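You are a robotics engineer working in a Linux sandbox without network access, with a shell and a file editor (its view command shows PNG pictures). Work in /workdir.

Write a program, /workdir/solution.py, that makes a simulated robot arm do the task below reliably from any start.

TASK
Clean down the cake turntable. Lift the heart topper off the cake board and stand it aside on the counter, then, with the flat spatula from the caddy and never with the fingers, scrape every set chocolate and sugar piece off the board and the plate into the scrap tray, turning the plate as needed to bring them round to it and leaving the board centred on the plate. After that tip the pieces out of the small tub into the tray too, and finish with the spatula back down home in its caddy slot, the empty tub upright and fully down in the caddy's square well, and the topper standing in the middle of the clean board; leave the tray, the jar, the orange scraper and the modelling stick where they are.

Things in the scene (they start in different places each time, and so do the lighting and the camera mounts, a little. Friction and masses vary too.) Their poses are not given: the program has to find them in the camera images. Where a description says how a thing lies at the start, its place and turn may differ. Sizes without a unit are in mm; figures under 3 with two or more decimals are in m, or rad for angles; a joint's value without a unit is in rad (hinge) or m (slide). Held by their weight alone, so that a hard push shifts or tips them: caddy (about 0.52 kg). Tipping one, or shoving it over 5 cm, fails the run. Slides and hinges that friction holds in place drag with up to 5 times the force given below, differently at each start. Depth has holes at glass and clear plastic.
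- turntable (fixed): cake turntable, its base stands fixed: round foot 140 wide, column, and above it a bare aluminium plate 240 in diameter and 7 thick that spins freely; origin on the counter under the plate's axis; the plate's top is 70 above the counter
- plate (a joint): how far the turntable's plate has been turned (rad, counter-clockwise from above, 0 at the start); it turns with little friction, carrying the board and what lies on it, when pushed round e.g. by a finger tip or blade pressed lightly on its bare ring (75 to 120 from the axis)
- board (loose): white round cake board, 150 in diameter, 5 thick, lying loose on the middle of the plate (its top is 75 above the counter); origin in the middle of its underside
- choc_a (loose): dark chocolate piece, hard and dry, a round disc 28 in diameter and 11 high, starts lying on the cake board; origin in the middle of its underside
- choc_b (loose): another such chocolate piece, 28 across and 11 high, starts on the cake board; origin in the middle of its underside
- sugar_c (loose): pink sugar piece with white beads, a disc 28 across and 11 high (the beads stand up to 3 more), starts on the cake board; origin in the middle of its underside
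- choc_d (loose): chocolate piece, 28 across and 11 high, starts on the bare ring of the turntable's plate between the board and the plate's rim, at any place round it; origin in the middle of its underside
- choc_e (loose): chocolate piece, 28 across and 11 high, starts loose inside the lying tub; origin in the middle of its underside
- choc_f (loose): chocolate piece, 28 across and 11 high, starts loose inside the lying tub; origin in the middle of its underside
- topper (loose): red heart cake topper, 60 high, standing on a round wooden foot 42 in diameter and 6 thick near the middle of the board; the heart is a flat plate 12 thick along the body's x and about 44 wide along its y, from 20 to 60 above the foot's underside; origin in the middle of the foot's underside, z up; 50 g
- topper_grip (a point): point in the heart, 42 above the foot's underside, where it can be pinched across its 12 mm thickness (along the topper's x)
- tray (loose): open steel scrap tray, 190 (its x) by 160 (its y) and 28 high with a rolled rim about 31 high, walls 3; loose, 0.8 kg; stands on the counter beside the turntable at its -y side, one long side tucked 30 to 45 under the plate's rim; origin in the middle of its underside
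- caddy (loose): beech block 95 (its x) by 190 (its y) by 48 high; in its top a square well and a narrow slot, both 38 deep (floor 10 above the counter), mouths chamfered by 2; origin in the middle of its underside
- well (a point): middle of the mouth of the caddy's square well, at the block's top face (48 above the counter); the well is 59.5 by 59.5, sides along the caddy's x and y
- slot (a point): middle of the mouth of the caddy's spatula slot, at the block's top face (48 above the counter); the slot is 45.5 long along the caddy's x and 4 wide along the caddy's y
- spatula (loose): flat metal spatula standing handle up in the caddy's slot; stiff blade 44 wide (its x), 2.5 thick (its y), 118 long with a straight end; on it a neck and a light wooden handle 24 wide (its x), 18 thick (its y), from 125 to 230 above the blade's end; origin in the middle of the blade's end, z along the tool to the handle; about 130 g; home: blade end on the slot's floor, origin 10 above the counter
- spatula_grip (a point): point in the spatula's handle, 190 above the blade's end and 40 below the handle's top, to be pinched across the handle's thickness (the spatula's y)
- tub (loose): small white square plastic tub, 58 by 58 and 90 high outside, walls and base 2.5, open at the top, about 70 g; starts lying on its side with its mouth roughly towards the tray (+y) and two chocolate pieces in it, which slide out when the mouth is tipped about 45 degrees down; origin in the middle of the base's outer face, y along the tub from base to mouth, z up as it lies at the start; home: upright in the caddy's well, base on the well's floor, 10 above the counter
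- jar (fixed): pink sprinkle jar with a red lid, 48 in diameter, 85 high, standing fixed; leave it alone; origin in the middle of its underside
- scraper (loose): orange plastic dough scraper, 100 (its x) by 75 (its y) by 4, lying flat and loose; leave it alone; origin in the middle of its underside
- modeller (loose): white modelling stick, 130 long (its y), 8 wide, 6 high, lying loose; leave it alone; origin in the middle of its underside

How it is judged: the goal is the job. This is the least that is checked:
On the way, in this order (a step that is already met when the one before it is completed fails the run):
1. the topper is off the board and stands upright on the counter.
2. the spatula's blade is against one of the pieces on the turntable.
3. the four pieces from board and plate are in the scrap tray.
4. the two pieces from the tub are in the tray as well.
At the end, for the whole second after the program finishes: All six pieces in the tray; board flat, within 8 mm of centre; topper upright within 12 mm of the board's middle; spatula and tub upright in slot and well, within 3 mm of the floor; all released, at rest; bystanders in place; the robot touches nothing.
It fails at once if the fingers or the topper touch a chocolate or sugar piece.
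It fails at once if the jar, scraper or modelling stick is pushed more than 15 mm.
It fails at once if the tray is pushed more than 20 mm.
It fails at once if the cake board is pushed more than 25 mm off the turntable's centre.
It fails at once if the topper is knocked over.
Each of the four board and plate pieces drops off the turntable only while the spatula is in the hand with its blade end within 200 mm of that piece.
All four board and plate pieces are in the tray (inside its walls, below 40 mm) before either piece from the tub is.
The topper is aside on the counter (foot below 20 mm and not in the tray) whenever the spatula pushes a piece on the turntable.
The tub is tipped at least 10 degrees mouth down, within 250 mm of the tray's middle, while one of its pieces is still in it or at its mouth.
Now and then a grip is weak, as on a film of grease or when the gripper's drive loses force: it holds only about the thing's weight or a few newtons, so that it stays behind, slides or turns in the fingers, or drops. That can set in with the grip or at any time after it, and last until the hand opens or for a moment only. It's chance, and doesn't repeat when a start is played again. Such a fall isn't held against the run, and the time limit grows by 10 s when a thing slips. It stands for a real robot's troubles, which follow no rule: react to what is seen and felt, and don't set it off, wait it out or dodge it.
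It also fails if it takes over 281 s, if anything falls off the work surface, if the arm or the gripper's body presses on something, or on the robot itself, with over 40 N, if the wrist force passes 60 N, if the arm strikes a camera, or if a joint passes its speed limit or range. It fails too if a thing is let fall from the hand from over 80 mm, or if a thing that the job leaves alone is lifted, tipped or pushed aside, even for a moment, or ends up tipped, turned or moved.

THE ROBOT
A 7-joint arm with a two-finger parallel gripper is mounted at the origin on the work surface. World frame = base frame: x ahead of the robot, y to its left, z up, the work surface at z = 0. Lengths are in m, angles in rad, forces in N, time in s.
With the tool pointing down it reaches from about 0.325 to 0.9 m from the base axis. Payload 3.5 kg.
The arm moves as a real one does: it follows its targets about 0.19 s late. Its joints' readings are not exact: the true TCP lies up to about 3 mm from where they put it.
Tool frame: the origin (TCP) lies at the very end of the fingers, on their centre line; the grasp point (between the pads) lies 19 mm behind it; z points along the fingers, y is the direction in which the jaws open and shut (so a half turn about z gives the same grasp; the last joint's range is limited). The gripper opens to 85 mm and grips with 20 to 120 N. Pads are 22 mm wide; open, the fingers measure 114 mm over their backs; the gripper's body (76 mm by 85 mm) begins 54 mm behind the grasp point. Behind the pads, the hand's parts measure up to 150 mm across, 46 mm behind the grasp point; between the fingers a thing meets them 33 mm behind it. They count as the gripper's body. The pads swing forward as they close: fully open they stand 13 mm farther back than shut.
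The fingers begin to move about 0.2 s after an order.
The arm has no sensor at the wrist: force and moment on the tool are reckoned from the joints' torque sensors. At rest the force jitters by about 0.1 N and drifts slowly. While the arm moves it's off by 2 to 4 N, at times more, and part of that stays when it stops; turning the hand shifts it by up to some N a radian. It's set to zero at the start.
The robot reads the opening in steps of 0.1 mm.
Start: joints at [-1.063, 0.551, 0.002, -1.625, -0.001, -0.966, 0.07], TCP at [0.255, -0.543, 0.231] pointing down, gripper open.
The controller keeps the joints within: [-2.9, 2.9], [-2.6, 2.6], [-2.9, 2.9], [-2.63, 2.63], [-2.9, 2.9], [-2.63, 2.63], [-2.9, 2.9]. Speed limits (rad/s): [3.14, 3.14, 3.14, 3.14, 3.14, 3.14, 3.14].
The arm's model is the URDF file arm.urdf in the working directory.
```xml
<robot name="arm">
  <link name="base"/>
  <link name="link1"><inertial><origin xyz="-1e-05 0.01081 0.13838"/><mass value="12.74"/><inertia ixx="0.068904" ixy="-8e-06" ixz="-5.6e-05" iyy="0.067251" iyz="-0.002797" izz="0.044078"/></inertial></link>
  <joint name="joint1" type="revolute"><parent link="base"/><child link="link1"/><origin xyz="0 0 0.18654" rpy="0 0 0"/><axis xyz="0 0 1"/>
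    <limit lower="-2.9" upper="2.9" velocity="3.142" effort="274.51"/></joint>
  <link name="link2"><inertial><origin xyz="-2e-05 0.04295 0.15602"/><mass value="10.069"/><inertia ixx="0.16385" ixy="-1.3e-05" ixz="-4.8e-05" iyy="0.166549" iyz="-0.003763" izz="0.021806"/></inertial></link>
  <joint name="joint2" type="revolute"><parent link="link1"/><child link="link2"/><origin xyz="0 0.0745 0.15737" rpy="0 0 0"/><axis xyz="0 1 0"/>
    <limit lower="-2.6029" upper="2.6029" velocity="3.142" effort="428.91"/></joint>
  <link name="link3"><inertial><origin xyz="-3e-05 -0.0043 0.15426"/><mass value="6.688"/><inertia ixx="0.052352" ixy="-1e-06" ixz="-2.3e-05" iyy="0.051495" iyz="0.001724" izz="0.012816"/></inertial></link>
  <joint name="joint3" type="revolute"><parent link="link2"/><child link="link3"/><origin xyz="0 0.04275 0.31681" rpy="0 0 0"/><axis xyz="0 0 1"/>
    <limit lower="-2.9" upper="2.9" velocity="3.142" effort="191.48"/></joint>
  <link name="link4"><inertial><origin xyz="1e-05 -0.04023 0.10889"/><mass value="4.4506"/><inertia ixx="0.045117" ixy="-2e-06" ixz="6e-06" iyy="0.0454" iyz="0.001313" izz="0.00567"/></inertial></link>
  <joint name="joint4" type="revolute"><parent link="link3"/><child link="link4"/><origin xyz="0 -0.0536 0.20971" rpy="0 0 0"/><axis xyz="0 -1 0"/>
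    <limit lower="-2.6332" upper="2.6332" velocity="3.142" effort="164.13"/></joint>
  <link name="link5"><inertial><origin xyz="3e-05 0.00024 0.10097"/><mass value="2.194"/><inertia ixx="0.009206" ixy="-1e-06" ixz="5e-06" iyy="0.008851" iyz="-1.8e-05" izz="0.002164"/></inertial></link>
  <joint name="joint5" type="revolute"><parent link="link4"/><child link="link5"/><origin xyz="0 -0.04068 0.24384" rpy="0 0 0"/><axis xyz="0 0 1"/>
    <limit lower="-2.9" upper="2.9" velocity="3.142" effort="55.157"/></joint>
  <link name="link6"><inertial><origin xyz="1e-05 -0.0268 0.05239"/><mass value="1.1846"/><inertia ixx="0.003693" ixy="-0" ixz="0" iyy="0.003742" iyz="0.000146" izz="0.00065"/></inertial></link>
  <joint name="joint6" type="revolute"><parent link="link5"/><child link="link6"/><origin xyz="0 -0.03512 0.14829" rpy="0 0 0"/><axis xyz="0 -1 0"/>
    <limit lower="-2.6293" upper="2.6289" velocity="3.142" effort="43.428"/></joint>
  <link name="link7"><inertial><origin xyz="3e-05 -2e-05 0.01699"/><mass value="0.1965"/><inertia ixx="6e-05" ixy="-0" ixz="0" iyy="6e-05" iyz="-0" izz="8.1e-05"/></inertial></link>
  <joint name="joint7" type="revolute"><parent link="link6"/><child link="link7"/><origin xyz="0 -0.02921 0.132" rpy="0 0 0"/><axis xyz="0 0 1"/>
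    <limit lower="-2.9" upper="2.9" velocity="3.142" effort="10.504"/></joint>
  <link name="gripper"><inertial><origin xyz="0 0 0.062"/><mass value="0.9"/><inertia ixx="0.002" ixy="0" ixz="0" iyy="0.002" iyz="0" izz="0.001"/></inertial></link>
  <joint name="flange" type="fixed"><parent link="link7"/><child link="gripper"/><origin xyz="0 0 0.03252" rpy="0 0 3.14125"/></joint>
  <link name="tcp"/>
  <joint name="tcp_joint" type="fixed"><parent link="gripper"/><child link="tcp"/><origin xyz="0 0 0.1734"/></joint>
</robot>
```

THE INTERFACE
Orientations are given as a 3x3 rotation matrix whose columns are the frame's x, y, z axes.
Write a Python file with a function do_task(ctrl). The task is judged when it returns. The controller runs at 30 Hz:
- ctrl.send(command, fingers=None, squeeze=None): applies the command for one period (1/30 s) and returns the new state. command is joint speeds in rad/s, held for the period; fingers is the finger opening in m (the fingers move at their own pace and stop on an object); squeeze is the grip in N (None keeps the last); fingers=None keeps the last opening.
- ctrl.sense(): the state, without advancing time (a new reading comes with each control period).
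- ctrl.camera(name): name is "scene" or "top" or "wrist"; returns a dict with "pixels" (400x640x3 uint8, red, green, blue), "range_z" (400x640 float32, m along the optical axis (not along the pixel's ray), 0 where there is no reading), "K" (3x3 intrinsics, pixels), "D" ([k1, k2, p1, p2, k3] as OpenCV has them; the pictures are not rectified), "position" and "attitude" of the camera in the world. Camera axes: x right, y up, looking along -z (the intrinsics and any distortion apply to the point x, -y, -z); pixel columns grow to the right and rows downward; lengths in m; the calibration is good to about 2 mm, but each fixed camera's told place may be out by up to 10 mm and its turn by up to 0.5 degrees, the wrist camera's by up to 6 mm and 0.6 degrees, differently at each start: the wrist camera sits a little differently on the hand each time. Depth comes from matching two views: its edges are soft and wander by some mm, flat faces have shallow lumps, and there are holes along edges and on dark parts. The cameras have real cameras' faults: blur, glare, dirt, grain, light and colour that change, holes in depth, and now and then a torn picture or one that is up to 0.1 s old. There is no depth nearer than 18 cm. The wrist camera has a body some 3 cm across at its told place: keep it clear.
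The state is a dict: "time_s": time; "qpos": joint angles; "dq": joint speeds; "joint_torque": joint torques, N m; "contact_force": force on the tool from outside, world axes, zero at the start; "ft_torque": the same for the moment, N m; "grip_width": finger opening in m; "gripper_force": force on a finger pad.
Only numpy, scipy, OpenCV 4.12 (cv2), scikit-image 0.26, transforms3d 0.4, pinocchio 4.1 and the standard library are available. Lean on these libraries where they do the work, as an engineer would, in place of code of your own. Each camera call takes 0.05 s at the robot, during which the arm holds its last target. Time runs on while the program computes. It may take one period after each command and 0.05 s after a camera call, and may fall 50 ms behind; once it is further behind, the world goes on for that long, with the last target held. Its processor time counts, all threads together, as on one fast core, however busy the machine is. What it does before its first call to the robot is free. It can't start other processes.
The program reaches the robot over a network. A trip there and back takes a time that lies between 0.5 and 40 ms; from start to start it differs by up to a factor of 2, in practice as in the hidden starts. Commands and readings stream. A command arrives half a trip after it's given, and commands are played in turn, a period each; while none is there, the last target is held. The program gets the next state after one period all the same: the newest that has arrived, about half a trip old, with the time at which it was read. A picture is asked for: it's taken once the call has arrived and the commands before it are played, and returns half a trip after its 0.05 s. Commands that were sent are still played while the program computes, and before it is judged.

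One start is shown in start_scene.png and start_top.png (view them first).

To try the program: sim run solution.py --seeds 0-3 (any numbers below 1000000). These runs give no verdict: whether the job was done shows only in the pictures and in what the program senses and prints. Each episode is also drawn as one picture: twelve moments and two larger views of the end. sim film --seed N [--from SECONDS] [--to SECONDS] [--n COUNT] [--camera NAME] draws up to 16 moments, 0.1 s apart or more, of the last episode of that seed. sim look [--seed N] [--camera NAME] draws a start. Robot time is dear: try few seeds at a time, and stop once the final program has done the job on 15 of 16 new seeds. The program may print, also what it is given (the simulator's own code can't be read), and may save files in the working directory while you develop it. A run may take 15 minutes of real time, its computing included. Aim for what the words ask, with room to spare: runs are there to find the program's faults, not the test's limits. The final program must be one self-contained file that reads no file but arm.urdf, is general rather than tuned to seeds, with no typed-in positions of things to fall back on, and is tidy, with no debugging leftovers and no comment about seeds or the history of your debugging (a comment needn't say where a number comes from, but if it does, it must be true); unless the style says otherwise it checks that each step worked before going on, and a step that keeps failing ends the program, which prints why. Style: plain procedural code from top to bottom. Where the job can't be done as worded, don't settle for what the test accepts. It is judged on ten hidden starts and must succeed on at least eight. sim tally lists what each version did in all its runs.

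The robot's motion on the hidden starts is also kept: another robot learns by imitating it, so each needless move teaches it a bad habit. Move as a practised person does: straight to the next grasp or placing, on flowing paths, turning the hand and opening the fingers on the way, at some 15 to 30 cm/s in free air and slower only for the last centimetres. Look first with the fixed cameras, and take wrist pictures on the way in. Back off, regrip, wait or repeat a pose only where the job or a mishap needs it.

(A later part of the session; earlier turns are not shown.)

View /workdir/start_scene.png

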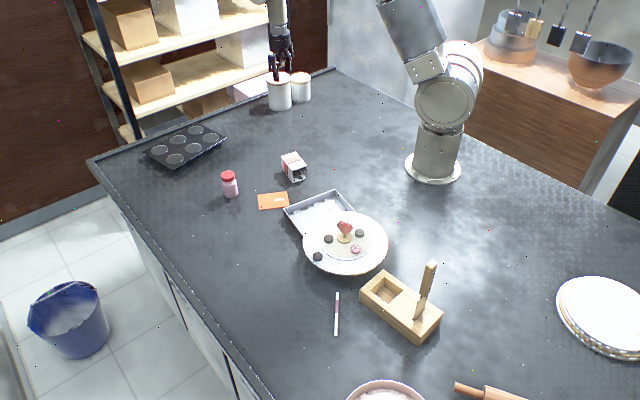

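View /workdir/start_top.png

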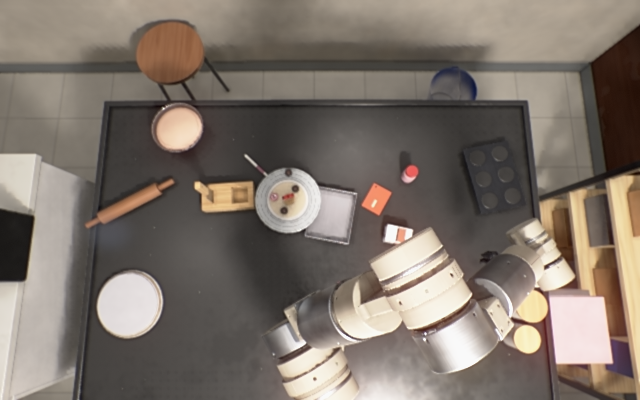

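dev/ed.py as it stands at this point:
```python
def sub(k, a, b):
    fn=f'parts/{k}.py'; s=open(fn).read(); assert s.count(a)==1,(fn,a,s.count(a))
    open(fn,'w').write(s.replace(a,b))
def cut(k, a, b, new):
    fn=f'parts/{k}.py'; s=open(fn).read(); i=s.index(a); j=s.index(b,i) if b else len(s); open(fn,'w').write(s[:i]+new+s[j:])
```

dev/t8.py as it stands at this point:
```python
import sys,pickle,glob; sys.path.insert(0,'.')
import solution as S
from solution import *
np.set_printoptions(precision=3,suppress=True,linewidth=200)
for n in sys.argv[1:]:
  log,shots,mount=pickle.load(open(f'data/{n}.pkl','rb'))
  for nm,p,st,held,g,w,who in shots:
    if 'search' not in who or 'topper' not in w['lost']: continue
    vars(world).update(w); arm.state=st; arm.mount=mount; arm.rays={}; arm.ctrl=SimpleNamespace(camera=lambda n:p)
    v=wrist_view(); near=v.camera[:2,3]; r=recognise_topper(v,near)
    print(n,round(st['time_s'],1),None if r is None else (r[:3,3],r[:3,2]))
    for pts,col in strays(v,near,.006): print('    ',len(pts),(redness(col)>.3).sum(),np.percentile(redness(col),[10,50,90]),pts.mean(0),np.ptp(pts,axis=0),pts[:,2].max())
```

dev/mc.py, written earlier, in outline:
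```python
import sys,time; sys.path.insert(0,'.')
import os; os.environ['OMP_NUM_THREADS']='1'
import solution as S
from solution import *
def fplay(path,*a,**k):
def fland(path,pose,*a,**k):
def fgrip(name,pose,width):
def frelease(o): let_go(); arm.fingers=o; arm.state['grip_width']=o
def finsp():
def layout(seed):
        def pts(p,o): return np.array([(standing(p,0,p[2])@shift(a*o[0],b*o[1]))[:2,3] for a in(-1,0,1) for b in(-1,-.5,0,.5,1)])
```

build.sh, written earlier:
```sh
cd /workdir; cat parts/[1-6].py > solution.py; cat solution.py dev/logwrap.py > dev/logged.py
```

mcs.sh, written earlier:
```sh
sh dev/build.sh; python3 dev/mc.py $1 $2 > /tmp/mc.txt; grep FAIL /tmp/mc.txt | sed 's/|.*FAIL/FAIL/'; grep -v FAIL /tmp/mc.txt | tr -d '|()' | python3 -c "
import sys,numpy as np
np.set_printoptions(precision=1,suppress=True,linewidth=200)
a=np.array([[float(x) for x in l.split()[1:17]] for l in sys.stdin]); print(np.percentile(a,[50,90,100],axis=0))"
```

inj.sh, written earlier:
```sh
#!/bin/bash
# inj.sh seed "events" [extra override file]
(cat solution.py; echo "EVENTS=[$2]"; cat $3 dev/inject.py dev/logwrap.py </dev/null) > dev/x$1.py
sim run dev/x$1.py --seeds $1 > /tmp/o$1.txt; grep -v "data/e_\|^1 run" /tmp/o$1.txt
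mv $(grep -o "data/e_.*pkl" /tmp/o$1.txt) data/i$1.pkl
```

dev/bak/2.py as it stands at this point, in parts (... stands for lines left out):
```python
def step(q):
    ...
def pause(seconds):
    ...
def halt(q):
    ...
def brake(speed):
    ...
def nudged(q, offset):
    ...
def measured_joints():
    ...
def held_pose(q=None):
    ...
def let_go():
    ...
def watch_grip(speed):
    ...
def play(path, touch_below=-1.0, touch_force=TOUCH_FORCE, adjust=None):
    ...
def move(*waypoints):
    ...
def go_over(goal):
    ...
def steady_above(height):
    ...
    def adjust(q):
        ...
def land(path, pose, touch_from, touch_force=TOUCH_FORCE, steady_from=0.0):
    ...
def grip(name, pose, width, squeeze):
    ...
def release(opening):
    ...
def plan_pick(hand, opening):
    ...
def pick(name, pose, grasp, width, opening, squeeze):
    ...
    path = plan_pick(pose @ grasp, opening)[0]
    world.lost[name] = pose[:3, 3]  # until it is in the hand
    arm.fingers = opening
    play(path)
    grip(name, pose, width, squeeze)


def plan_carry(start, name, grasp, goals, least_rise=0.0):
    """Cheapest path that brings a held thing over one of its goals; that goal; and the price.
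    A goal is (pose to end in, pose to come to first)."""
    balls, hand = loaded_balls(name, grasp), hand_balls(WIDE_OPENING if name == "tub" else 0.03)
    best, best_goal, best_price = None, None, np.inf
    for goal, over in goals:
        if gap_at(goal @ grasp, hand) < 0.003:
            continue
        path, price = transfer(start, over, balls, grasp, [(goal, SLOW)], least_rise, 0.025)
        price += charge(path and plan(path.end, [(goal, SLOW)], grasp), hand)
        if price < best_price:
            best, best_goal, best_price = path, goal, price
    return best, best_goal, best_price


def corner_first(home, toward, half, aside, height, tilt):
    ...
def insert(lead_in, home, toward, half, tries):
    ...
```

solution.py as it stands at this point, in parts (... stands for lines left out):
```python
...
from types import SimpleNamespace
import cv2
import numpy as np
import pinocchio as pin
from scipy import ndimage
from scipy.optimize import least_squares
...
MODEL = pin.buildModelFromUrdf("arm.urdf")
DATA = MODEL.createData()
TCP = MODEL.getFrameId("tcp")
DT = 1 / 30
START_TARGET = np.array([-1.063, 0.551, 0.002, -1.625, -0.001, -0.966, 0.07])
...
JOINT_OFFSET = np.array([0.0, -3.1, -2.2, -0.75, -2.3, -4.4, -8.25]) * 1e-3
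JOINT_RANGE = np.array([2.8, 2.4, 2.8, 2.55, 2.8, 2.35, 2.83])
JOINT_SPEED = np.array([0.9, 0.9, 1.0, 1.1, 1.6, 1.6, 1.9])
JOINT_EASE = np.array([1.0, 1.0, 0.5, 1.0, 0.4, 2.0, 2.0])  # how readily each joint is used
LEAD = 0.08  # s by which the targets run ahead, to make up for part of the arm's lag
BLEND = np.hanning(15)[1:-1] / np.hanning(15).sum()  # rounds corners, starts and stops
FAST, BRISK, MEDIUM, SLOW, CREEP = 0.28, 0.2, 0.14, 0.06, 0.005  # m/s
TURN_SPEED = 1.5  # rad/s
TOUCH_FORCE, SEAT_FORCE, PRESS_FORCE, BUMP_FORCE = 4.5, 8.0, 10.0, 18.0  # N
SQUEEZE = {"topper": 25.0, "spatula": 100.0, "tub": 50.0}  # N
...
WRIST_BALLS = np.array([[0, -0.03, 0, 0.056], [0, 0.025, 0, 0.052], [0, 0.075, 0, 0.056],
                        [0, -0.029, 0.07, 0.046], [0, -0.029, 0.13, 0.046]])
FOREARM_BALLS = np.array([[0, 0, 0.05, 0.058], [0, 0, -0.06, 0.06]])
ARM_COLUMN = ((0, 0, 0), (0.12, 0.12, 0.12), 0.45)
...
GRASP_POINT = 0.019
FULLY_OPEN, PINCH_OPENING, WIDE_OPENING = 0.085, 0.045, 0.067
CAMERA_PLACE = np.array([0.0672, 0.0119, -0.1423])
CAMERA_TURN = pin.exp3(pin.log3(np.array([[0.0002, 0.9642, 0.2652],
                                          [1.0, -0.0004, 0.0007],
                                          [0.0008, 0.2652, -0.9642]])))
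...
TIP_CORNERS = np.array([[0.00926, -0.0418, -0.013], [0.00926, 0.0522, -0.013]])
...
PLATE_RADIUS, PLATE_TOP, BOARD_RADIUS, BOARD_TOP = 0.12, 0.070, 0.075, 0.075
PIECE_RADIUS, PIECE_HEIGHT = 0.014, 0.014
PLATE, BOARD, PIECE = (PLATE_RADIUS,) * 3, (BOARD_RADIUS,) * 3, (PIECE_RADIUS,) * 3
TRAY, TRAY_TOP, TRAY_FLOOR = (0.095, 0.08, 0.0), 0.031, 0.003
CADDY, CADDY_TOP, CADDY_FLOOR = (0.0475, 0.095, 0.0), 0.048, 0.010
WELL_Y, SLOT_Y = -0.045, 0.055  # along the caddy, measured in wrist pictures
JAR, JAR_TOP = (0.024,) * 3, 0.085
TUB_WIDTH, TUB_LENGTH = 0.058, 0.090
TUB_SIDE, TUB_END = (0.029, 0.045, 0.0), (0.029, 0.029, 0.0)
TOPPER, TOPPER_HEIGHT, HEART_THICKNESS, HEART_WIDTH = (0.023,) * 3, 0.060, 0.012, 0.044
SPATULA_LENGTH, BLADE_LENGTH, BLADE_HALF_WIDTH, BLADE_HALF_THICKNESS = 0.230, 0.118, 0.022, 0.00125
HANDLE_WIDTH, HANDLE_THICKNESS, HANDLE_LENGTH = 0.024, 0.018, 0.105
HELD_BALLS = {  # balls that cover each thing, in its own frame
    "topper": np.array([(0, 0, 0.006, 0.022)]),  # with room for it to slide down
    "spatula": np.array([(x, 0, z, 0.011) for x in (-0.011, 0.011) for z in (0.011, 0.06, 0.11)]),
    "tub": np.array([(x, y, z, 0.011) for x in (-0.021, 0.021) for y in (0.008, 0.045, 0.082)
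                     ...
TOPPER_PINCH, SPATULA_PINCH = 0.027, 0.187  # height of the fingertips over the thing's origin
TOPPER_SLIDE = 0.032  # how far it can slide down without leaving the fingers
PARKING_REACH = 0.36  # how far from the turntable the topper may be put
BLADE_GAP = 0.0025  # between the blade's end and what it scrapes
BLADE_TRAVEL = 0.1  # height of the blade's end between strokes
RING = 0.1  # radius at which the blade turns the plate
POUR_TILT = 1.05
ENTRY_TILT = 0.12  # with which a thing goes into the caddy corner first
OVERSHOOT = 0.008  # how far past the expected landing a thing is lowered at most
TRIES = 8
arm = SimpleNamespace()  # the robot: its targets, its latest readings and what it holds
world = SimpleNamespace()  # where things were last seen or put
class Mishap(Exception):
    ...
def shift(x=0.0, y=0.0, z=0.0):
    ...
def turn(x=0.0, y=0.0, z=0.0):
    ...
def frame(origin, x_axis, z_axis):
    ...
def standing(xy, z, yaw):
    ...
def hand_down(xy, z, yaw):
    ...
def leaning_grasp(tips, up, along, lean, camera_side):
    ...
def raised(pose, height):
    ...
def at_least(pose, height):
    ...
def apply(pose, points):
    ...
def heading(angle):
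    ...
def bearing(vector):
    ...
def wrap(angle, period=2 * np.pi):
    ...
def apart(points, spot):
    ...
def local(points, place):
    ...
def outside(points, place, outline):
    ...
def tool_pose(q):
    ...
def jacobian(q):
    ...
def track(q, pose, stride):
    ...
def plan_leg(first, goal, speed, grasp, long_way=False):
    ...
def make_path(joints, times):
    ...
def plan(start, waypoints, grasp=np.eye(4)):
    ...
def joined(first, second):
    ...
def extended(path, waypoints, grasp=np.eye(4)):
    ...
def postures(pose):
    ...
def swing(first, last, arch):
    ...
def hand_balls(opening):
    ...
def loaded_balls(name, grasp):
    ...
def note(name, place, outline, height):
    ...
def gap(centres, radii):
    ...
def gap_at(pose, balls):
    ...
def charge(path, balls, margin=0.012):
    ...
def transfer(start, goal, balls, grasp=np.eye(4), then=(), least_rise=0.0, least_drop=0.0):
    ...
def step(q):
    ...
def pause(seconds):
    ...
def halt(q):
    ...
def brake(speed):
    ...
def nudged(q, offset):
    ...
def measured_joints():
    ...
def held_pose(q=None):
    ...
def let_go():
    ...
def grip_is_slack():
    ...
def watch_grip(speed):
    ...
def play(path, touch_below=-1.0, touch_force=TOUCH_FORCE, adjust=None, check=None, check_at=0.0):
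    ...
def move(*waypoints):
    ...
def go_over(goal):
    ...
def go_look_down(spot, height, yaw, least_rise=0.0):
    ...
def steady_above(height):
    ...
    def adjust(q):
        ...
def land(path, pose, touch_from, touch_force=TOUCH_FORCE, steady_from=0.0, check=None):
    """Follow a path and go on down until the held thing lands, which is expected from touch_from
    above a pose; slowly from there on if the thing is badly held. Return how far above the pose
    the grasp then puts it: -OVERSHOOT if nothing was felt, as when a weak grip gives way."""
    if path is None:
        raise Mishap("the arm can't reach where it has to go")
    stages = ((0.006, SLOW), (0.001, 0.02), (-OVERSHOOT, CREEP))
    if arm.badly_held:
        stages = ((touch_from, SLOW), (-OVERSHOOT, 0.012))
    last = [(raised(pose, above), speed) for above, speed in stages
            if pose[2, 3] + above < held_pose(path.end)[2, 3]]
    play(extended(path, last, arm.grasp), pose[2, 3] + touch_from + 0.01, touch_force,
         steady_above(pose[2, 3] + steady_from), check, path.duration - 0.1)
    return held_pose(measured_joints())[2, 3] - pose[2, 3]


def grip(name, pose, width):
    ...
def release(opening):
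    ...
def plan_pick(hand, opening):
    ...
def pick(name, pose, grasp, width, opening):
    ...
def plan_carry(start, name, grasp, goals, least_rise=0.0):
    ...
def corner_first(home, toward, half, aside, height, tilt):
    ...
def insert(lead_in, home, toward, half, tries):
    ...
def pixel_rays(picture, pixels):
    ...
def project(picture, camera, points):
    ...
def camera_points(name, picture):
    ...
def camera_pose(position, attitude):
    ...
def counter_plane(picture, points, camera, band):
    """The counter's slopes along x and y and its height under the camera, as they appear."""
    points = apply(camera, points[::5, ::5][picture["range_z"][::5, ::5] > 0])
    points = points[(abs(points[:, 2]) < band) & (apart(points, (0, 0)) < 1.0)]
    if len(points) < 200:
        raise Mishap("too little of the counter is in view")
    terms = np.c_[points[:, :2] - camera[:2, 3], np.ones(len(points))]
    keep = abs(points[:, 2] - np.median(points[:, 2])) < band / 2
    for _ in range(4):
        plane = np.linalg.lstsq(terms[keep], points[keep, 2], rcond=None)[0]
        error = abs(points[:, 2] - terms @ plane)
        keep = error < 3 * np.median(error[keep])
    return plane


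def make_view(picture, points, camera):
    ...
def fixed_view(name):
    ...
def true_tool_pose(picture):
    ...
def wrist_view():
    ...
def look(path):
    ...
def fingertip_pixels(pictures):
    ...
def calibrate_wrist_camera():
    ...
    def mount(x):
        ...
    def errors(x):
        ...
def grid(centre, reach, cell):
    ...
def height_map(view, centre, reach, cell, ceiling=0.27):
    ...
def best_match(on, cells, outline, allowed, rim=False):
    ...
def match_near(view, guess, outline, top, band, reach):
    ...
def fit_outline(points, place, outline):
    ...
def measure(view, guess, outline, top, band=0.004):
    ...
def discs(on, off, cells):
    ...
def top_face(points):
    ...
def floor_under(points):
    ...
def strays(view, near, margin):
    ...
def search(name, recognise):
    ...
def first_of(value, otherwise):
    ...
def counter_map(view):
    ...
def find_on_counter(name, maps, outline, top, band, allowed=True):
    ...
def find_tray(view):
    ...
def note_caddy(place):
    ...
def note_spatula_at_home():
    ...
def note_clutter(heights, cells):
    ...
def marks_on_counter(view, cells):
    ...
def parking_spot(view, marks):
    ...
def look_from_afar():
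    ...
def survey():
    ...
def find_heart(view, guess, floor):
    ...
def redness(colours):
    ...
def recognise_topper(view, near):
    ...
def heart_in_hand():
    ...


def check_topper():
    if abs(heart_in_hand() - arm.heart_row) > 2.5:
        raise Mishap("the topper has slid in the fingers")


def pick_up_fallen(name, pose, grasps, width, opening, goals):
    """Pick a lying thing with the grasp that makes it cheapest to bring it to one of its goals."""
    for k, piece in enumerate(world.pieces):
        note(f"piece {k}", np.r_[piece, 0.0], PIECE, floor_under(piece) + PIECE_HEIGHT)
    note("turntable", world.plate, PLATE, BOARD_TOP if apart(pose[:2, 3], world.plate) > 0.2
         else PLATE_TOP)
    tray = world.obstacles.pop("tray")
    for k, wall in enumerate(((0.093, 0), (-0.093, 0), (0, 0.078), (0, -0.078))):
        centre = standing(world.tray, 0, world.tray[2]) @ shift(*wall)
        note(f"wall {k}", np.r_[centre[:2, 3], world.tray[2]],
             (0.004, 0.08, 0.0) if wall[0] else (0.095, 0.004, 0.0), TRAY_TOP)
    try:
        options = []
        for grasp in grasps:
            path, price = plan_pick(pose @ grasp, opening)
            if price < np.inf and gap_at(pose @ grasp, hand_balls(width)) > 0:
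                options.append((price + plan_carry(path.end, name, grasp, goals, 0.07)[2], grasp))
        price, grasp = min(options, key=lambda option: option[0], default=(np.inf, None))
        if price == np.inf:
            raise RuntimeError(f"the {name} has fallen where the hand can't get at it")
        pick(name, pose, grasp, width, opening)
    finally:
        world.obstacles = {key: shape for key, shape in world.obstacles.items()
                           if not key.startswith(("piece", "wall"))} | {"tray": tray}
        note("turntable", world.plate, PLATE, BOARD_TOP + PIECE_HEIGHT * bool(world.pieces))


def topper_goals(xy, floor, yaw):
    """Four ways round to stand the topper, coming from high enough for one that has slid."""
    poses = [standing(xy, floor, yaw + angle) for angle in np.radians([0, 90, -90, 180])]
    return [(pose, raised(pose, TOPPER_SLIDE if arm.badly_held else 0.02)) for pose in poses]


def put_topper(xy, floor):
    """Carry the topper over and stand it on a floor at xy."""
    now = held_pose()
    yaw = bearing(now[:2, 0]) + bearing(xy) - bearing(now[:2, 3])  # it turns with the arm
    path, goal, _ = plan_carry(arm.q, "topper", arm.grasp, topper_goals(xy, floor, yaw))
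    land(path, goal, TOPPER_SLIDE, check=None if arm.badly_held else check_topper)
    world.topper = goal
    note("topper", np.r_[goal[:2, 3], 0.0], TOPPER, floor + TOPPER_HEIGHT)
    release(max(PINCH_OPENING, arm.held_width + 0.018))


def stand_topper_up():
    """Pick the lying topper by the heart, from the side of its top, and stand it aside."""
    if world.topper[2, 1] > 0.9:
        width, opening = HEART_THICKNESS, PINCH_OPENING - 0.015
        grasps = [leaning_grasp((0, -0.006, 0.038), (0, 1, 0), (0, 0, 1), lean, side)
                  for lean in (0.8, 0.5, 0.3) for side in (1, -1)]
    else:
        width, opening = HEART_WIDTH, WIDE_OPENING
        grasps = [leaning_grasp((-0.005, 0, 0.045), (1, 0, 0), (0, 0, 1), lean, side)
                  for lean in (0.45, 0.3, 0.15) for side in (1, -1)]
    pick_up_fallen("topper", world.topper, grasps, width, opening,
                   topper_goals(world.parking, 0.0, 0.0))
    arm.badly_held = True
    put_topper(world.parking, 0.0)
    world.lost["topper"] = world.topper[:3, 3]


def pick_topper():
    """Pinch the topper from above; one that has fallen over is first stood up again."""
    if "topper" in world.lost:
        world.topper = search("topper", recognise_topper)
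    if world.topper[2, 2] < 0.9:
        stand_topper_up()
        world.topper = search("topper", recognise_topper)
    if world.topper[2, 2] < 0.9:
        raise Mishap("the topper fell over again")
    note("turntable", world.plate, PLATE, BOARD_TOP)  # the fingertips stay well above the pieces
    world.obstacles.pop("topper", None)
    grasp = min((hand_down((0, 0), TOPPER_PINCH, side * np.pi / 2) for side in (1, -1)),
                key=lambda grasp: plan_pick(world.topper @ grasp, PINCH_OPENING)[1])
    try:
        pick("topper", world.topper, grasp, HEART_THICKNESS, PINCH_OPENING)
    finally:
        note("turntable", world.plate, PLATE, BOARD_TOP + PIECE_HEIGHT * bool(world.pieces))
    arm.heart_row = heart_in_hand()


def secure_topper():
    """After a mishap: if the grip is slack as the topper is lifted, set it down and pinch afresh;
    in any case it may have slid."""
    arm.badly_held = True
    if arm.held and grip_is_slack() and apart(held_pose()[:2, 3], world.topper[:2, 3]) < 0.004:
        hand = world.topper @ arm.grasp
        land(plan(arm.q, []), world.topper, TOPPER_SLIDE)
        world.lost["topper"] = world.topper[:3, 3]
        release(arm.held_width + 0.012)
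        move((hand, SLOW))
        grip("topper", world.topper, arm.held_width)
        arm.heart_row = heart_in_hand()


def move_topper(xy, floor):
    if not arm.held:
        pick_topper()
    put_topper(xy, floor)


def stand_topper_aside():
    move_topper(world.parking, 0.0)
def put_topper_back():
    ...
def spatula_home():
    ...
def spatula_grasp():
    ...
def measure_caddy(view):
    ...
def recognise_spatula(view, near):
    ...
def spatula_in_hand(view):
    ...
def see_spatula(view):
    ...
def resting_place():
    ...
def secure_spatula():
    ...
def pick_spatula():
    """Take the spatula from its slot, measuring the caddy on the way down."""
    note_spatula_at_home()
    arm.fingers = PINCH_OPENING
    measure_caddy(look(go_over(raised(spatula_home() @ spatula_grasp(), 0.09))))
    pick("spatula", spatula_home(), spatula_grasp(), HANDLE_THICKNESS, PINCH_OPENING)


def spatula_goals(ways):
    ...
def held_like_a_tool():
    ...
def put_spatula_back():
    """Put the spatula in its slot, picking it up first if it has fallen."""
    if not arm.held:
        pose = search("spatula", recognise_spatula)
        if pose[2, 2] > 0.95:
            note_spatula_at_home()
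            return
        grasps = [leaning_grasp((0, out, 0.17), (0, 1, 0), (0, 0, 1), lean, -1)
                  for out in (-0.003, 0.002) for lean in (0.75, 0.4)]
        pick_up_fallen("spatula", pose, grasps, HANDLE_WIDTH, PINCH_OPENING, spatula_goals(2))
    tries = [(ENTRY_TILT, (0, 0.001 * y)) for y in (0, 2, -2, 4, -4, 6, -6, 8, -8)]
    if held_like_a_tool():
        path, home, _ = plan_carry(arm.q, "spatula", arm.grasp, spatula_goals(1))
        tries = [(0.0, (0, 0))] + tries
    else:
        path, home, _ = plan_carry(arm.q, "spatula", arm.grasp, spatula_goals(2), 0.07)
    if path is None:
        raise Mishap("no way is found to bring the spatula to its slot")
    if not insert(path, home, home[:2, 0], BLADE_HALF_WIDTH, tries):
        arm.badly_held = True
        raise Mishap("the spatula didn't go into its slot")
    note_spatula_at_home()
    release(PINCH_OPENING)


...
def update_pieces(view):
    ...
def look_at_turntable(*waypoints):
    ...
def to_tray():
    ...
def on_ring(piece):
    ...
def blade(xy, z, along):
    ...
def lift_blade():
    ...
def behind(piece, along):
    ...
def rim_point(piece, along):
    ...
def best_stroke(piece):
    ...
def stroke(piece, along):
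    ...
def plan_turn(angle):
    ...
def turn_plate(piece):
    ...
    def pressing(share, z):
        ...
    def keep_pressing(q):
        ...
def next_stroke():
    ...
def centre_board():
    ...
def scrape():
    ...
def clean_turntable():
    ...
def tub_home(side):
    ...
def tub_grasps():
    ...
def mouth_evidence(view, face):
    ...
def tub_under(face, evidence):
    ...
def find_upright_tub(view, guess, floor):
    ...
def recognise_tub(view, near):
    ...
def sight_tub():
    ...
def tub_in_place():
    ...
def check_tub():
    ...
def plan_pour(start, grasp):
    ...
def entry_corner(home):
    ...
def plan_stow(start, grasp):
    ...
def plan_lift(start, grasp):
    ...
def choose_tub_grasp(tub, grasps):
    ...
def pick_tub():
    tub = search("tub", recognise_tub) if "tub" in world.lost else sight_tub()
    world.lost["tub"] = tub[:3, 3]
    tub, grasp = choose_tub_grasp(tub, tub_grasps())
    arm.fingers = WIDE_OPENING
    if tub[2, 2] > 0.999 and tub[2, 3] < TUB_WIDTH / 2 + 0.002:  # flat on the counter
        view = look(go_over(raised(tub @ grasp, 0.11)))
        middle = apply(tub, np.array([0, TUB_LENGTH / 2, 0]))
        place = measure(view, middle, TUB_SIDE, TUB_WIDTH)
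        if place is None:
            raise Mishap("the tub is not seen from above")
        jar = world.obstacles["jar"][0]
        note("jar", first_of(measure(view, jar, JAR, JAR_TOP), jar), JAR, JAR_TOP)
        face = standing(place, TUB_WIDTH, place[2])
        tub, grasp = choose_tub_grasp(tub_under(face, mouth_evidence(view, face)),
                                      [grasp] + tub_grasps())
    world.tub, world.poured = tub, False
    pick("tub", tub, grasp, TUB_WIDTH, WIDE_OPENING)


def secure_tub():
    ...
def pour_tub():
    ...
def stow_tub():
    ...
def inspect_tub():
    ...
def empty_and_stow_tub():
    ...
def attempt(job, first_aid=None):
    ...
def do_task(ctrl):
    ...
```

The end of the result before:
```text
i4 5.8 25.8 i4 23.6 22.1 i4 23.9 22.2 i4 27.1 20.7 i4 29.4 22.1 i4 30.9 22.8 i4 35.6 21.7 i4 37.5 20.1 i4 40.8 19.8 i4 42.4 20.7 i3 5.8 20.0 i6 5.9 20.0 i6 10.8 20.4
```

```bash
cd /workdir && python3 - <<'E'
import sys; sys.path.insert(0,'dev')
from ed import *
sub(4,'arm.heart_row) > 2.5','arm.heart_row) > 3.2')
sub(2,'((0.006, SLOW), (0.001, 0.02),','((0.008, SLOW), (0.001, 0.018),')
E
sh dev/build.sh
dev/inj.sh 3 "('topper',1,1.0,.001,.1),('topper',4,0.8,.004,.25)];ROUNDS=0;[" dev/top.py > /tmp/a1 &
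dev/inj.sh 8 "('topper',1,0.5,.004,.25),('topper',4,0.55,.004,.25)];ROUNDS=1;[" dev/top.py > /tmp/a2 &
dev/inj.sh 9 "('topper',1,0.3,.0,.04),('topper',2,1.2,.004,.25)];ROUNDS=0;[" dev/top.py > /tmp/a3 &
wait; cat /tmp/a1 /tmp/a2 /tmp/a3
```

```text
seed 3: ran (10.7 s, 1.02 s of it while the program computed)
  peaks (forces smoothed over 0.04 s; joint_speed as a share of its limit): {'wrist_N': 2.19, 'joint_speed': 0.48}
  printed:
      rows 20.8 at 5.8
    inject ('topper', 1, 1.0, 0.001, 0.1) at 6.8 [0.402 0.151 0.125]
    At 7.1 s the grip on the topper went slack.
    At 7.3 s the topper slipped out of the fingers.
    Stopped: the topper has fallen where the hand can't get at it.
seed 3 drawn, picture: /workdir/pics/film_52_3.png
seed 8: ran (9.12 s, 0.57 s of it while the program computed)
  peaks (forces smoothed over 0.04 s; joint_speed as a share of its limit): {'wrist_N': 2.53, 'joint_speed': 0.54}
  printed:
      rows 21.8 at 5.4
    inject ('topper', 1, 0.5, 0.004, 0.25) at 5.9 [ 0.49  -0.02   0.119]
    At 6.3 s the grip on the topper went slack.
    At 6.6 s the topper slipped out of the fingers.
    Stopped: the topper has fallen where the hand can't get at it.
seed 8 drawn, picture: /workdir/pics/film_51_8.png
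seed 9: ran (12.4 s, 0.46 s of it while the program computed)
  peaks (forces smoothed over 0.04 s; joint_speed as a share of its limit): {'wrist_N': 11.45, 'joint_speed': 0.45}
  printed:
      rows 22.9 at 5.9
    At 6.2 s the grip on the topper went slack.
    inject ('topper', 1, 0.3, 0.0, 0.04) at 6.2 [0.613 0.027 0.079]
      rows 23.3 at 7.8
    inject ('topper', 2, 1.2, 0.004, 0.25) at 9.0 [0.456 0.148 0.124]
    At 9.4 s the grip on the topper went slack.
    At 9.7 s the topper slipped out of the fingers.
    Stopped: the topper has fallen where the hand can't get at it.
seed 9 drawn, picture: /workdir/pics/film_53_9.png
```

```bash
cd /workdir && python3 dev/t8.py i3 i8 i9 | grep -v "^   "; python3 -c "
import cv2,numpy as np
cv2.imwrite('pics/a.png',np.hstack([cv2.imread(f'pics/film_{k}.png')[675:,:600] for k in ('52_3','51_8','53_9')]))"
```

View /workdir/pics/a.png

```text
i3 8.8 (array([0.28 , 0.209, 0.022]), array([-0.966, -0.01 , -0.257]))
i8 7.8 (array([0.388, 0.116, 0.022]), array([ 0.944, -0.207, -0.257]))
i9 11.1 (array([0.465, 0.199, 0.022]), array([ 0.779,  0.571, -0.257]))
```

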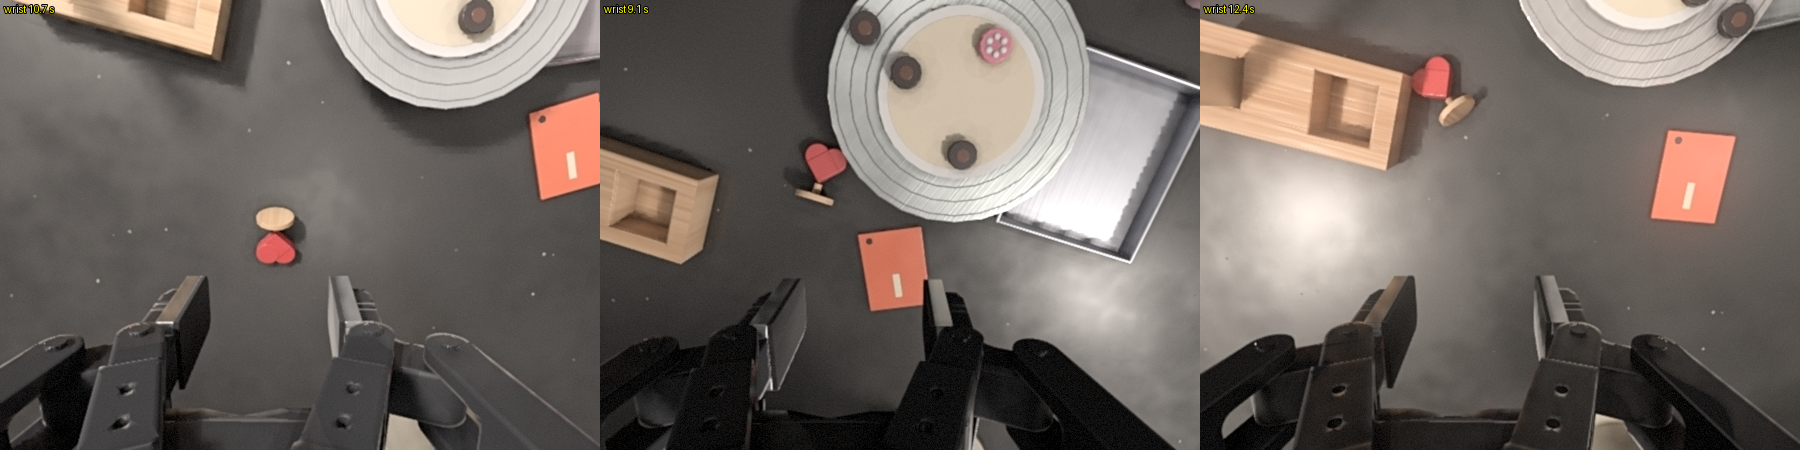

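```bash
cd /workdir && python3 - <<'E'
import sys; sys.path.insert(0,'dev')
from ed import *
cut(4,'def pick_up_fallen','def topper_goals','''def fine_obstacles():
    """The obstacles with the pieces and the tray's walls one by one, for reaching in between."""
    shapes = dict(world.obstacles, turntable=(world.plate, PLATE, PLATE_TOP),
                  board=(world.board, BOARD, BOARD_TOP), tray=(world.tray, TRAY, TRAY_FLOOR))
    for k, piece in enumerate(world.pieces):
        shapes[f"piece {k}"] = (np.r_[piece, 0.0], PIECE, floor_under(piece) + PIECE_HEIGHT)
    for k, (x, y) in enumerate(((0.093, 0), (-0.093, 0), (0, 0.078), (0, -0.078))):
        centre = standing(world.tray, 0, world.tray[2]) @ shift(x, y)
        shapes[f"wall {k}"] = (np.r_[centre[:2, 3], world.tray[2]],
                               (0.004, 0.08, 0.0) if x else (0.095, 0.004, 0.0), TRAY_TOP)
    return shapes


def pick_up_fallen(name, pose, grasps, width, opening, goals):
    """Pick a lying thing with the grasp that makes it cheapest to bring it to one of its goals;
    False if none will do."""
    coarse, world.obstacles = world.obstacles, fine_obstacles()
    best, best_price, route = None, np.inf, None
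    for grasp in grasps:
        path, price = plan_pick(pose @ grasp, opening)
        if price < best_price and gap_at(pose @ grasp, hand_balls(width)) > 0:
            price += plan_carry(path.end, name, grasp, goals)[2]
            if price < best_price:
                best, best_price, route = grasp, price, path
    world.obstacles = coarse
    if best is not None:
        pick(name, pose, route, width, opening)
    return best is not None


''')
cut(2,'def pick(','def plan_carry','''def pick(name, pose, path, width, opening):
    """Follow a path to a thing, opening the fingers on the way, and grip it."""
    world.obstacles.pop(name, None)
    world.lost[name] = pose[:3, 3]  # until it is in the hand
    arm.fingers = opening
    play(path)
    grip(name, pose, width)


''')
sub(2,'def plan_carry(start, name, grasp, goals, least_rise=0.0):','def plan_carry(start, name, grasp, goals):')
sub(2,'[(goal, SLOW)], least_rise, 0.025)','[(goal, SLOW)], least_drop=0.025)')
cut(4,'def topper_goals','def secure_topper','''def topper_goals(xy, floor, yaw):
    """Four ways round to stand the topper, coming from high enough for one that has slid."""
    poses = [standing(xy, floor, yaw + angle) for angle in np.radians([0, 90, -90, 180])]
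    return [(pose, raised(pose, TOPPER_SLIDE if arm.badly_held else 0.02)) for pose in poses]


def put_topper(xy, floor):
    """Carry the topper over and stand it on a floor at xy."""
    now = held_pose()
    yaw = bearing(now[:2, 0]) + bearing(xy) - bearing(now[:2, 3])  # it turns with the arm
    path, goal, _ = plan_carry(arm.q, "topper", arm.grasp, topper_goals(xy, floor, yaw))
    land(path, goal, TOPPER_SLIDE, check=None if arm.badly_held else check_topper)
    world.topper = goal
    note("topper", np.r_[goal[:2, 3], 0.0], TOPPER, floor + TOPPER_HEIGHT)
    release(max(PINCH_OPENING, arm.held_width + 0.018))


def stand_topper_up():
    """Pick the lying topper by the heart, from the side of its top, and stand it at the parking
    spot. Where there is no room for that, take it by its foot and lay it there."""
    lying = world.topper
    if lying[2, 1] > 0.9:
        width, opening = HEART_THICKNESS, 0.03
        grasps = [leaning_grasp((0, -0.006, 0.038), (0, 1, 0), (0, 0, 1), lean, side)
                  for lean in (0.8, 0.5, 0.3) for side in (1, -1)]
    else:
        width, opening = HEART_WIDTH, WIDE_OPENING
        grasps = [leaning_grasp((-0.005, 0, 0.045), (1, 0, 0), (0, 0, 1), lean, side)
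                  for lean in (0.45, 0.3, 0.15) for side in (1, -1)]
    if pick_up_fallen("topper", lying, grasps, width, opening, topper_goals(world.parking, 0, 0)):
        arm.badly_held = True
        put_topper(world.parking, 0.0)
    else:
        turned = [turn(z=yaw) @ shift(*-lying[:3, 3]) @ lying for yaw in np.arange(12) * np.pi / 6]
        laid = [shift(*(world.parking - 0.04 * pose[:2, 2]), 0.0215) @ pose for pose in turned]
        laid.sort(key=lambda pose: plan_pick(pose @ grasps[0], opening)[1])
        goals = [(pose, raised(pose, 0.03)) for pose in laid[:3]]
        by_foot = [turn(z=angle) @ leaning_grasp((0.008, 0, 0.003), (1, 0, 0), (0, 1, 0), 0, side)
                   for angle in bearing(lying[2, :2]) + np.arange(-2, 3) * 0.45 for side in (1, -1)]
        if not pick_up_fallen("topper", lying, by_foot, FOOT_THICKNESS, 0.018, goals):
            raise RuntimeError("the topper has fallen where the hand can't get at it")
        path, world.topper, _ = plan_carry(arm.q, "topper", arm.grasp, goals)
        arm.badly_held = True
        land(path, world.topper, 0.01)
        release(0.018)
        move((raised(held_pose(), 0.05), MEDIUM))
    world.lost["topper"] = world.topper[:3, 3]


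def pick_topper():
    """Pinch the topper from above; one that has fallen over is first stood up again."""
    for _ in range(TRIES):
        if "topper" in world.lost:
            world.topper = search("topper", recognise_topper)
        if world.topper[2, 2] > 0.9:
            break
        stand_topper_up()
    else:
        raise RuntimeError("the topper won't stand")
    world.obstacles.pop("topper", None)
    coarse, world.obstacles = world.obstacles, fine_obstacles()
    path, _ = min((plan_pick(world.topper @ hand_down((0, 0), TOPPER_PINCH, yaw), PINCH_OPENING)
                   for yaw in (np.pi / 2, -np.pi / 2)), key=lambda option: option[1])
    world.obstacles = coarse
    pick("topper", world.topper, path, HEART_THICKNESS, PINCH_OPENING)
    arm.heart_row = heart_in_hand()


''')
sub(1,'''TOPPER, TOPPER_HEIGHT, HEART_THICKNESS, HEART_WIDTH = (0.023,) * 3, 0.060, 0.012, 0.044''','''TOPPER, TOPPER_HEIGHT, FOOT_THICKNESS = (0.023,) * 3, 0.060, 0.006
HEART_THICKNESS, HEART_WIDTH = 0.012, 0.044''')
sub(5,'''    pick("spatula", spatula_home(), spatula_grasp(), HANDLE_THICKNESS, PINCH_OPENING)''','''    world.obstacles.pop("spatula")
    path = plan_pick(spatula_home() @ spatula_grasp(), PINCH_OPENING)[0]
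    pick("spatula", spatula_home(), path, HANDLE_THICKNESS, PINCH_OPENING)''')
sub(5,'''lean, -1)
                  for out in (-0.003, 0.002) for lean in (0.75, 0.4)]
        pick_up_fallen("spatula", pose, grasps, HANDLE_WIDTH, PINCH_OPENING, spatula_goals(2))
''','''lean, side)
                  for lean in (0.7, 0.35, 0.0, -0.2) for side in (1, -1)]
        if not pick_up_fallen("spatula", pose, grasps, HANDLE_WIDTH, 0.04, spatula_goals(2)):
            raise RuntimeError("the spatula has fallen where the hand can't get at it")
''')
sub(5,'leaning_grasp((0, out, 0.17)','leaning_grasp((0, -0.001, 0.17)')
sub(5,'spatula_goals(2), 0.07)','spatula_goals(2))')
sub(6,'''    pick("tub", tub, grasp, TUB_WIDTH, WIDE_OPENING)''','''    pick("tub", tub, plan_pick(tub @ grasp, WIDE_OPENING)[0], TUB_WIDTH, WIDE_OPENING)''')
E
sh dev/mcs.sh 0 40
cat > dev/mc2.py <<'E'
from mc import *
def one2(a):
    kind,seed=a
    layout(seed); r=np.random.default_rng(seed+1000); U=r.uniform
    S.search=lambda n,rec:(fplay(go_look_down(world.lost[n][:2]*np.clip(np.linalg.norm(world.lost[n][:2]),.4,.8)/np.linalg.norm(world.lost[n][:2]),.31,0.)),world.obstacles.pop(n,None),T.pose if T.first else world.topper,setattr(T,'first',False))[2]
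    T.first=True
    def free(pts,rad): return min(outside(np.array(pts),p,o).min() for k,(p,o,h) in world.obstacles.items() if k!=kind)>rad
    c=time.process_time()
    try:
      while True:
        if kind=='topper':
            xy=world.parking+r.normal(0,.07,2); P=standing(xy,.0205,U(-3.14,3.14))@turn(y=np.pi/2); edge=r.random()<.3
            P=P@shift(z=-.003)@turn(z=np.pi/2) if edge else P@turn(y=.26)@shift(z=-.007)@turn(z=np.pi)
            if not free([P[:2,3],(P@shift(z=.045))[:2,3]],.022): continue
            T.pose=P; world.lost['topper']=P[:3,3]; stand_topper_aside(); break
        if kind=='spatula':
            note('topper',np.r_[world.parking,0],TOPPER,.06)
            xy=(world.caddy[:2]+world.plate[:2])/2+r.normal(0,.1,2); P=standing(xy,.002,U(-3.14,3.14))@turn(x=np.pi/2-.055)
            world.obstacles.pop('spatula',None)
            if not free([(P@shift(z=z))[:2,3] for z in np.linspace(0,.23,8)],.015): continue
            T.pose=P; world.lost['spatula']=P[:3,3]; put_spatula_back(); pick_spatula(); break
        if kind=='tub':
            note('topper',np.r_[world.parking,0],TOPPER,.06); note('turntable',world.plate,PLATE,.075)
            xy=np.array([U(.35,.75),U(-.45,.4)]); up=r.random()<.3; yaw=U(-3.14,3.14)
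            P=standing(xy,0,yaw)@turn(x=np.pi/2) if up else standing(xy,.029,yaw)@shift(y=-.045)
            if not free([xy],.045): continue
            T.pose=T.tub=P; T.tubplace=np.r_[xy,yaw]; world.lost['tub']=P[:3,3]; S.empty_and_stow_tub(); break
    except (Mishap,RuntimeError) as e: return f'{kind} {seed} FAIL {e} {P[:3,3]} {P[:3,2]} {P[2,:3]} park {world.parking} cad {world.caddy} tt {world.plate}'
    return f'{kind} {seed} ok {T.t:.0f} cpu {time.process_time()-c:.1f}'
if __name__=='__main__':
    from multiprocessing import Pool
    for k in sys.argv[1:]:
        o=Pool().map(one2,[(k,s) for s in range(80)]); f=[x for x in o if 'FAIL' in x]; print(k,len(f),'of 80; max cpu',max(float(x.split()[-1]) for x in o if 'ok' in x.split())); print('\n'.join(f[:14]))
E
python3 dev/mc2.py topper spatula tub
```

```text
[[ 3.9  0.  20.4  0.   3.7  0.   4.8  0.4  3.5  0.   5.8  0.1  2.2  0.1  5.2  0.1]
 [ 4.1  0.1 22.5  0.   4.   0.   5.2  0.8  4.2  0.   6.4  0.2  2.8  0.4  5.8  0.1]
 [ 4.2  0.2 24.2  0.1  4.5  0.   8.1  1.2  5.5  0.1  7.8  0.3  3.7  0.6  6.5  0.2]]
topper 9 of 80; max cpu 7.6
topper 2 FAIL noreach fland<put_topper<stand_topper_up<pick_topper [0.4  0.04 0.02] [ 0.02  0.97 -0.26] [ 0.97  0.   -0.26] park [0.39 0.16] cad [ 0.4   0.35 -0.34] tt [0.6  0.09 0.  ]
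topper 5 FAIL noreach fland<put_topper<stand_topper_up<pick_topper [0.6  0.31 0.02] [ 0.22 -0.94 -0.26] [ 0.97  0.   -0.26] park [0.65 0.32] cad [ 0.45  0.3  -0.38] tt [0.63 0.1  0.  ]
topper 17 FAIL noreach fland<put_topper<stand_topper_up<pick_topper [0.28 0.18 0.02] [ 0.31 -0.91 -0.26] [ 0.97  0.   -0.26] park [0.35 0.18] cad [ 0.42  0.37 -0.07] tt [0.55 0.11 0.  ]
topper 42 FAIL noreach fland<put_topper<stand_topper_up<pick_topper [0.84 0.03 0.02] [ 0.86  0.44 -0.26] [ 0.97  0.   -0.26] park [0.71 0.22] cad [ 0.59  0.4  -0.04] tt [0.51 0.13 0.  ]
topper 44 FAIL noreach fland<put_topper<stand_topper_up<pick_topper [0.44 0.08 0.02] [-0.95 -0.19 -0.26] [ 0.97  0.   -0.26] park [0.43 0.19] cad [ 0.5   0.39 -0.26] tt [0.63 0.12 0.  ]
topper 63 FAIL noreach fland<put_topper<stand_topper_up<pick_topper [0.65 0.31 0.02] [ 0.29 -0.92 -0.26] [ 0.97  0.   -0.26] park [0.58 0.36] cad [ 0.4   0.29 -0.26] tt [0.59 0.14 0.  ]
topper 67 FAIL the topper won't stand [0.45 0.14 0.02] [-0.97 -0.03 -0.26] [ 0.97  0.   -0.26] park [0.4  0.09] cad [ 0.46  0.27 -0.22] tt [ 0.56 -0.05  0.  ]
topper 70 FAIL the topper won't stand [0.71 0.28 0.02] [-0.65 -0.72 -0.26] [ 0.97  0.   -0.26] park [0.65 0.22] cad [ 0.58  0.4  -0.07] tt [0.51 0.05 0.  ]
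topper 73 FAIL noreach fland<put_topper<stand_topper_up<pick_topper [0.35 0.2  0.02] [ 0.78  0.57 -0.26] [ 0.97  0.   -0.26] park [0.39 0.15] cad [0.46 0.35 0.07] tt [0.6  0.11 0.  ]
spatula 6 of 80; max cpu 1.3
spatula 13 FAIL the spatula has fallen where the hand can't get at it [0.76 0.26 0.  ] [-1.    0.06  0.05] [0.   1.   0.05] park [0.49 0.19] cad [ 0.55  0.39 -0.03] tt [0.64 0.03 0.  ]
spatula 19 FAIL the spatula has fallen where the hand can't get at it [0.59 0.28 0.  ] [0.14 0.99 0.05] [0.   1.   0.05] park [0.38 0.24] cad [ 0.53  0.4  -0.13] tt [0.57 0.12 0.  ]
spatula 28 FAIL the spatula has fallen where the hand can't get at it [0.81 0.34 0.  ] [ 0.84 -0.54  0.05] [0.   1.   0.05] park [0.47 0.24] cad [0.44 0.43 0.08] tt [0.64 0.11 0.  ]
spatula 61 FAIL the spatula has fallen where the hand can't get at it [0.81 0.28 0.  ] [0.15 0.99 0.05] [0.   1.   0.05] park [0.67 0.27] cad [0.6  0.46 0.07] tt [0.56 0.09 0.  ]
spatula 63 FAIL the spatula has fallen where the hand can't get at it [0.44 0.13 0.  ] [0.23 0.97 0.05] [0.   1.   0.05] park [0.58 0.36] cad [ 0.4   0.29 -0.26] tt [0.59 0.14 0.  ]
spatula 67 FAIL no way is found to bring the spatula to its slot [0.57 0.18 0.  ] [-0.03  1.    0.05] [0.   1.   0.05] park [0.4  0.09] cad [ 0.46  0.27 -0.22] tt [ 0.56 -0.05  0.  ]
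tub 3 of 80; max cpu 2.0
tub 2 FAIL no grasp of the tub lets the arm both empty and stow it [0.44 0.24 0.03] [0. 0. 1.] [0. 0. 1.] park [0.39 0.16] cad [ 0.4   0.35 -0.34] tt [0.6  0.09 0.  ]
tub 62 FAIL no grasp of the tub lets the arm both empty and stow it [ 0.58 -0.33  0.03] [0. 0. 1.] [0. 0. 1.] park [0.48 0.23] cad [ 0.51  0.42 -0.24] tt [0.51 0.02 0.  ]
tub 63 FAIL no grasp of the tub lets the arm both empty and stow it [0.73 0.23 0.  ] [0.29 0.96 0.  ] [0. 1. 0.] park [0.58 0.36] cad [ 0.4   0.29 -0.26] tt [0.59 0.14 0.  ]
```

```bash
cd /workdir && python3 - <<'E'
import sys; sys.path.insert(0,'dev')
from ed import *
cut(4,'def pick_up_fallen','def stand_topper_up','''def plan_reach_in(hand, opening):
    """As plan_pick, with the finer picture of the obstacles."""
    coarse, world.obstacles = world.obstacles, fine_obstacles()
    path, price = plan_pick(hand, opening)
    if gap_at(hand, hand_balls(opening - 0.02)) <= 0:  # the pads swing forward as they close
        path, price = None, np.inf
    world.obstacles = coarse
    return path, price


def pick_up_fallen(name, pose, grasps, width, opening, goals):
    """Pick a lying thing with the grasp that makes it cheapest to bring it to one of its goals;
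    False if none will do."""
    best, best_price = None, np.inf
    for grasp in grasps:
        path, price = plan_reach_in(pose @ grasp, opening)
        if price < best_price:
            price += plan_carry(path.end, name, grasp, goals)[2]
            if price < best_price:
                best, best_price = path, price
    if best is not None:
        pick(name, pose, best, width, opening)
    return best is not None


def put_topper(poses):
    """Carry the topper to the handiest of some poses and set it down there."""
    goals = [(pose, raised(pose, TOPPER_SLIDE if arm.badly_held else 0.02)) for pose in poses]
    path, goal, _ = plan_carry(arm.q, "topper", arm.grasp, goals)
    land(path, goal, TOPPER_SLIDE, check=None if arm.badly_held else check_topper)
    world.topper = goal
    note("topper", np.r_[goal[:2, 3], 0.0], TOPPER, goal[2, 3] + TOPPER_HEIGHT)
    release(arm.held_width + 0.02 if arm.badly_held else PINCH_OPENING)


def try_to_move_lying_topper(grasps, width, opening, poses):
    goals = [(pose, raised(pose, TOPPER_SLIDE)) for pose in poses]
    if not pick_up_fallen("topper", world.topper, grasps, width, opening, goals):
        return False
    arm.badly_held = True
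    put_topper(poses)
    world.lost["topper"] = world.topper[:3, 3]
    move((raised(held_pose(), 0.06), MEDIUM))
    return True


''')
cut(4,'    if pick_up_fallen("topper", lying, grasps, width','def pick_topper','''    yaws = np.arange(8) * np.pi / 4
    upright = [standing(world.parking, 0.0, yaw) for yaw in yaws]
    if try_to_move_lying_topper(grasps, width, opening, upright):
        return
    turned = [turn(z=yaw) @ shift(*-lying[:3, 3]) @ lying for yaw in yaws]
    laid = [shift(*(world.parking - 0.04 * pose[:2, 2]), 0.0215) @ pose for pose in turned]
    laid.sort(key=lambda pose: plan_reach_in(pose @ grasps[0], opening)[1])
    by_foot = [turn(z=angle) @ leaning_grasp((0.008, 0, 0.003), (1, 0, 0), (0, 1, 0), 0, side)
               for angle in bearing(lying[2, :2]) + np.arange(-2, 3) * 0.45 for side in (1, -1)]
    if not try_to_move_lying_topper(by_foot, FOOT_THICKNESS, 0.02, laid[:2]):
        raise RuntimeError("the topper has fallen where the hand can't get at it")


''')
sub(4,'''    coarse, world.obstacles = world.obstacles, fine_obstacles()
    path, _ = min((plan_pick(world.topper @ hand_down((0, 0), TOPPER_PINCH, yaw), PINCH_OPENING)
                   for yaw in (np.pi / 2, -np.pi / 2)), key=lambda option: option[1])
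    world.obstacles = coarse
''','''    hands = [world.topper @ hand_down((0, 0), TOPPER_PINCH, yaw) for yaw in (np.pi / 2, -np.pi / 2)]
    path, _ = min((plan_reach_in(hand, PINCH_OPENING) for hand in hands), key=lambda way: way[1])
''')
sub(4,'''        pick_topper()
    put_topper(xy, floor)
''','''        pick_topper()
    now = held_pose()
    yaw = bearing(now[:2, 0]) + bearing(xy) - bearing(now[:2, 3])  # it turns with the arm
    put_topper([standing(xy, floor, yaw + angle) for angle in np.radians([0, 90, -90, 180])])
''')
sub(4,'def move_topper(xy, floor):\n','def move_topper(xy, floor):\n    """Stand the topper on a floor at xy."""\n')
sub(4,'    for _ in range(TRIES):\n        if "topper" in','    for _ in range(4):\n        if "topper" in')
E
sh dev/build.sh; python3 dev/mc2.py topper spatula
```

```text
topper 0 of 80; max cpu 2.0

spatula 6 of 80; max cpu 1.2
spatula 13 FAIL the spatula has fallen where the hand can't get at it [0.76 0.26 0.  ] [-1.    0.06  0.05] [0.   1.   0.05] park [0.49 0.19] cad [ 0.55  0.39 -0.03] tt [0.64 0.03 0.  ]
spatula 19 FAIL the spatula has fallen where the hand can't get at it [0.59 0.28 0.  ] [0.14 0.99 0.05] [0.   1.   0.05] park [0.38 0.24] cad [ 0.53  0.4  -0.13] tt [0.57 0.12 0.  ]
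spatula 28 FAIL the spatula has fallen where the hand can't get at it [0.81 0.34 0.  ] [ 0.84 -0.54  0.05] [0.   1.   0.05] park [0.47 0.24] cad [0.44 0.43 0.08] tt [0.64 0.11 0.  ]
spatula 61 FAIL the spatula has fallen where the hand can't get at it [0.81 0.28 0.  ] [0.15 0.99 0.05] [0.   1.   0.05] park [0.67 0.27] cad [0.6  0.46 0.07] tt [0.56 0.09 0.  ]
spatula 63 FAIL the spatula has fallen where the hand can't get at it [0.44 0.13 0.  ] [0.23 0.97 0.05] [0.   1.   0.05] park [0.58 0.36] cad [ 0.4   0.29 -0.26] tt [0.59 0.14 0.  ]
spatula 67 FAIL the spatula has fallen where the hand can't get at it [0.57 0.18 0.  ] [-0.03  1.    0.05] [0.   1.   0.05] park [0.4  0.09] cad [ 0.46  0.27 -0.22] tt [ 0.56 -0.05  0.  ]
```

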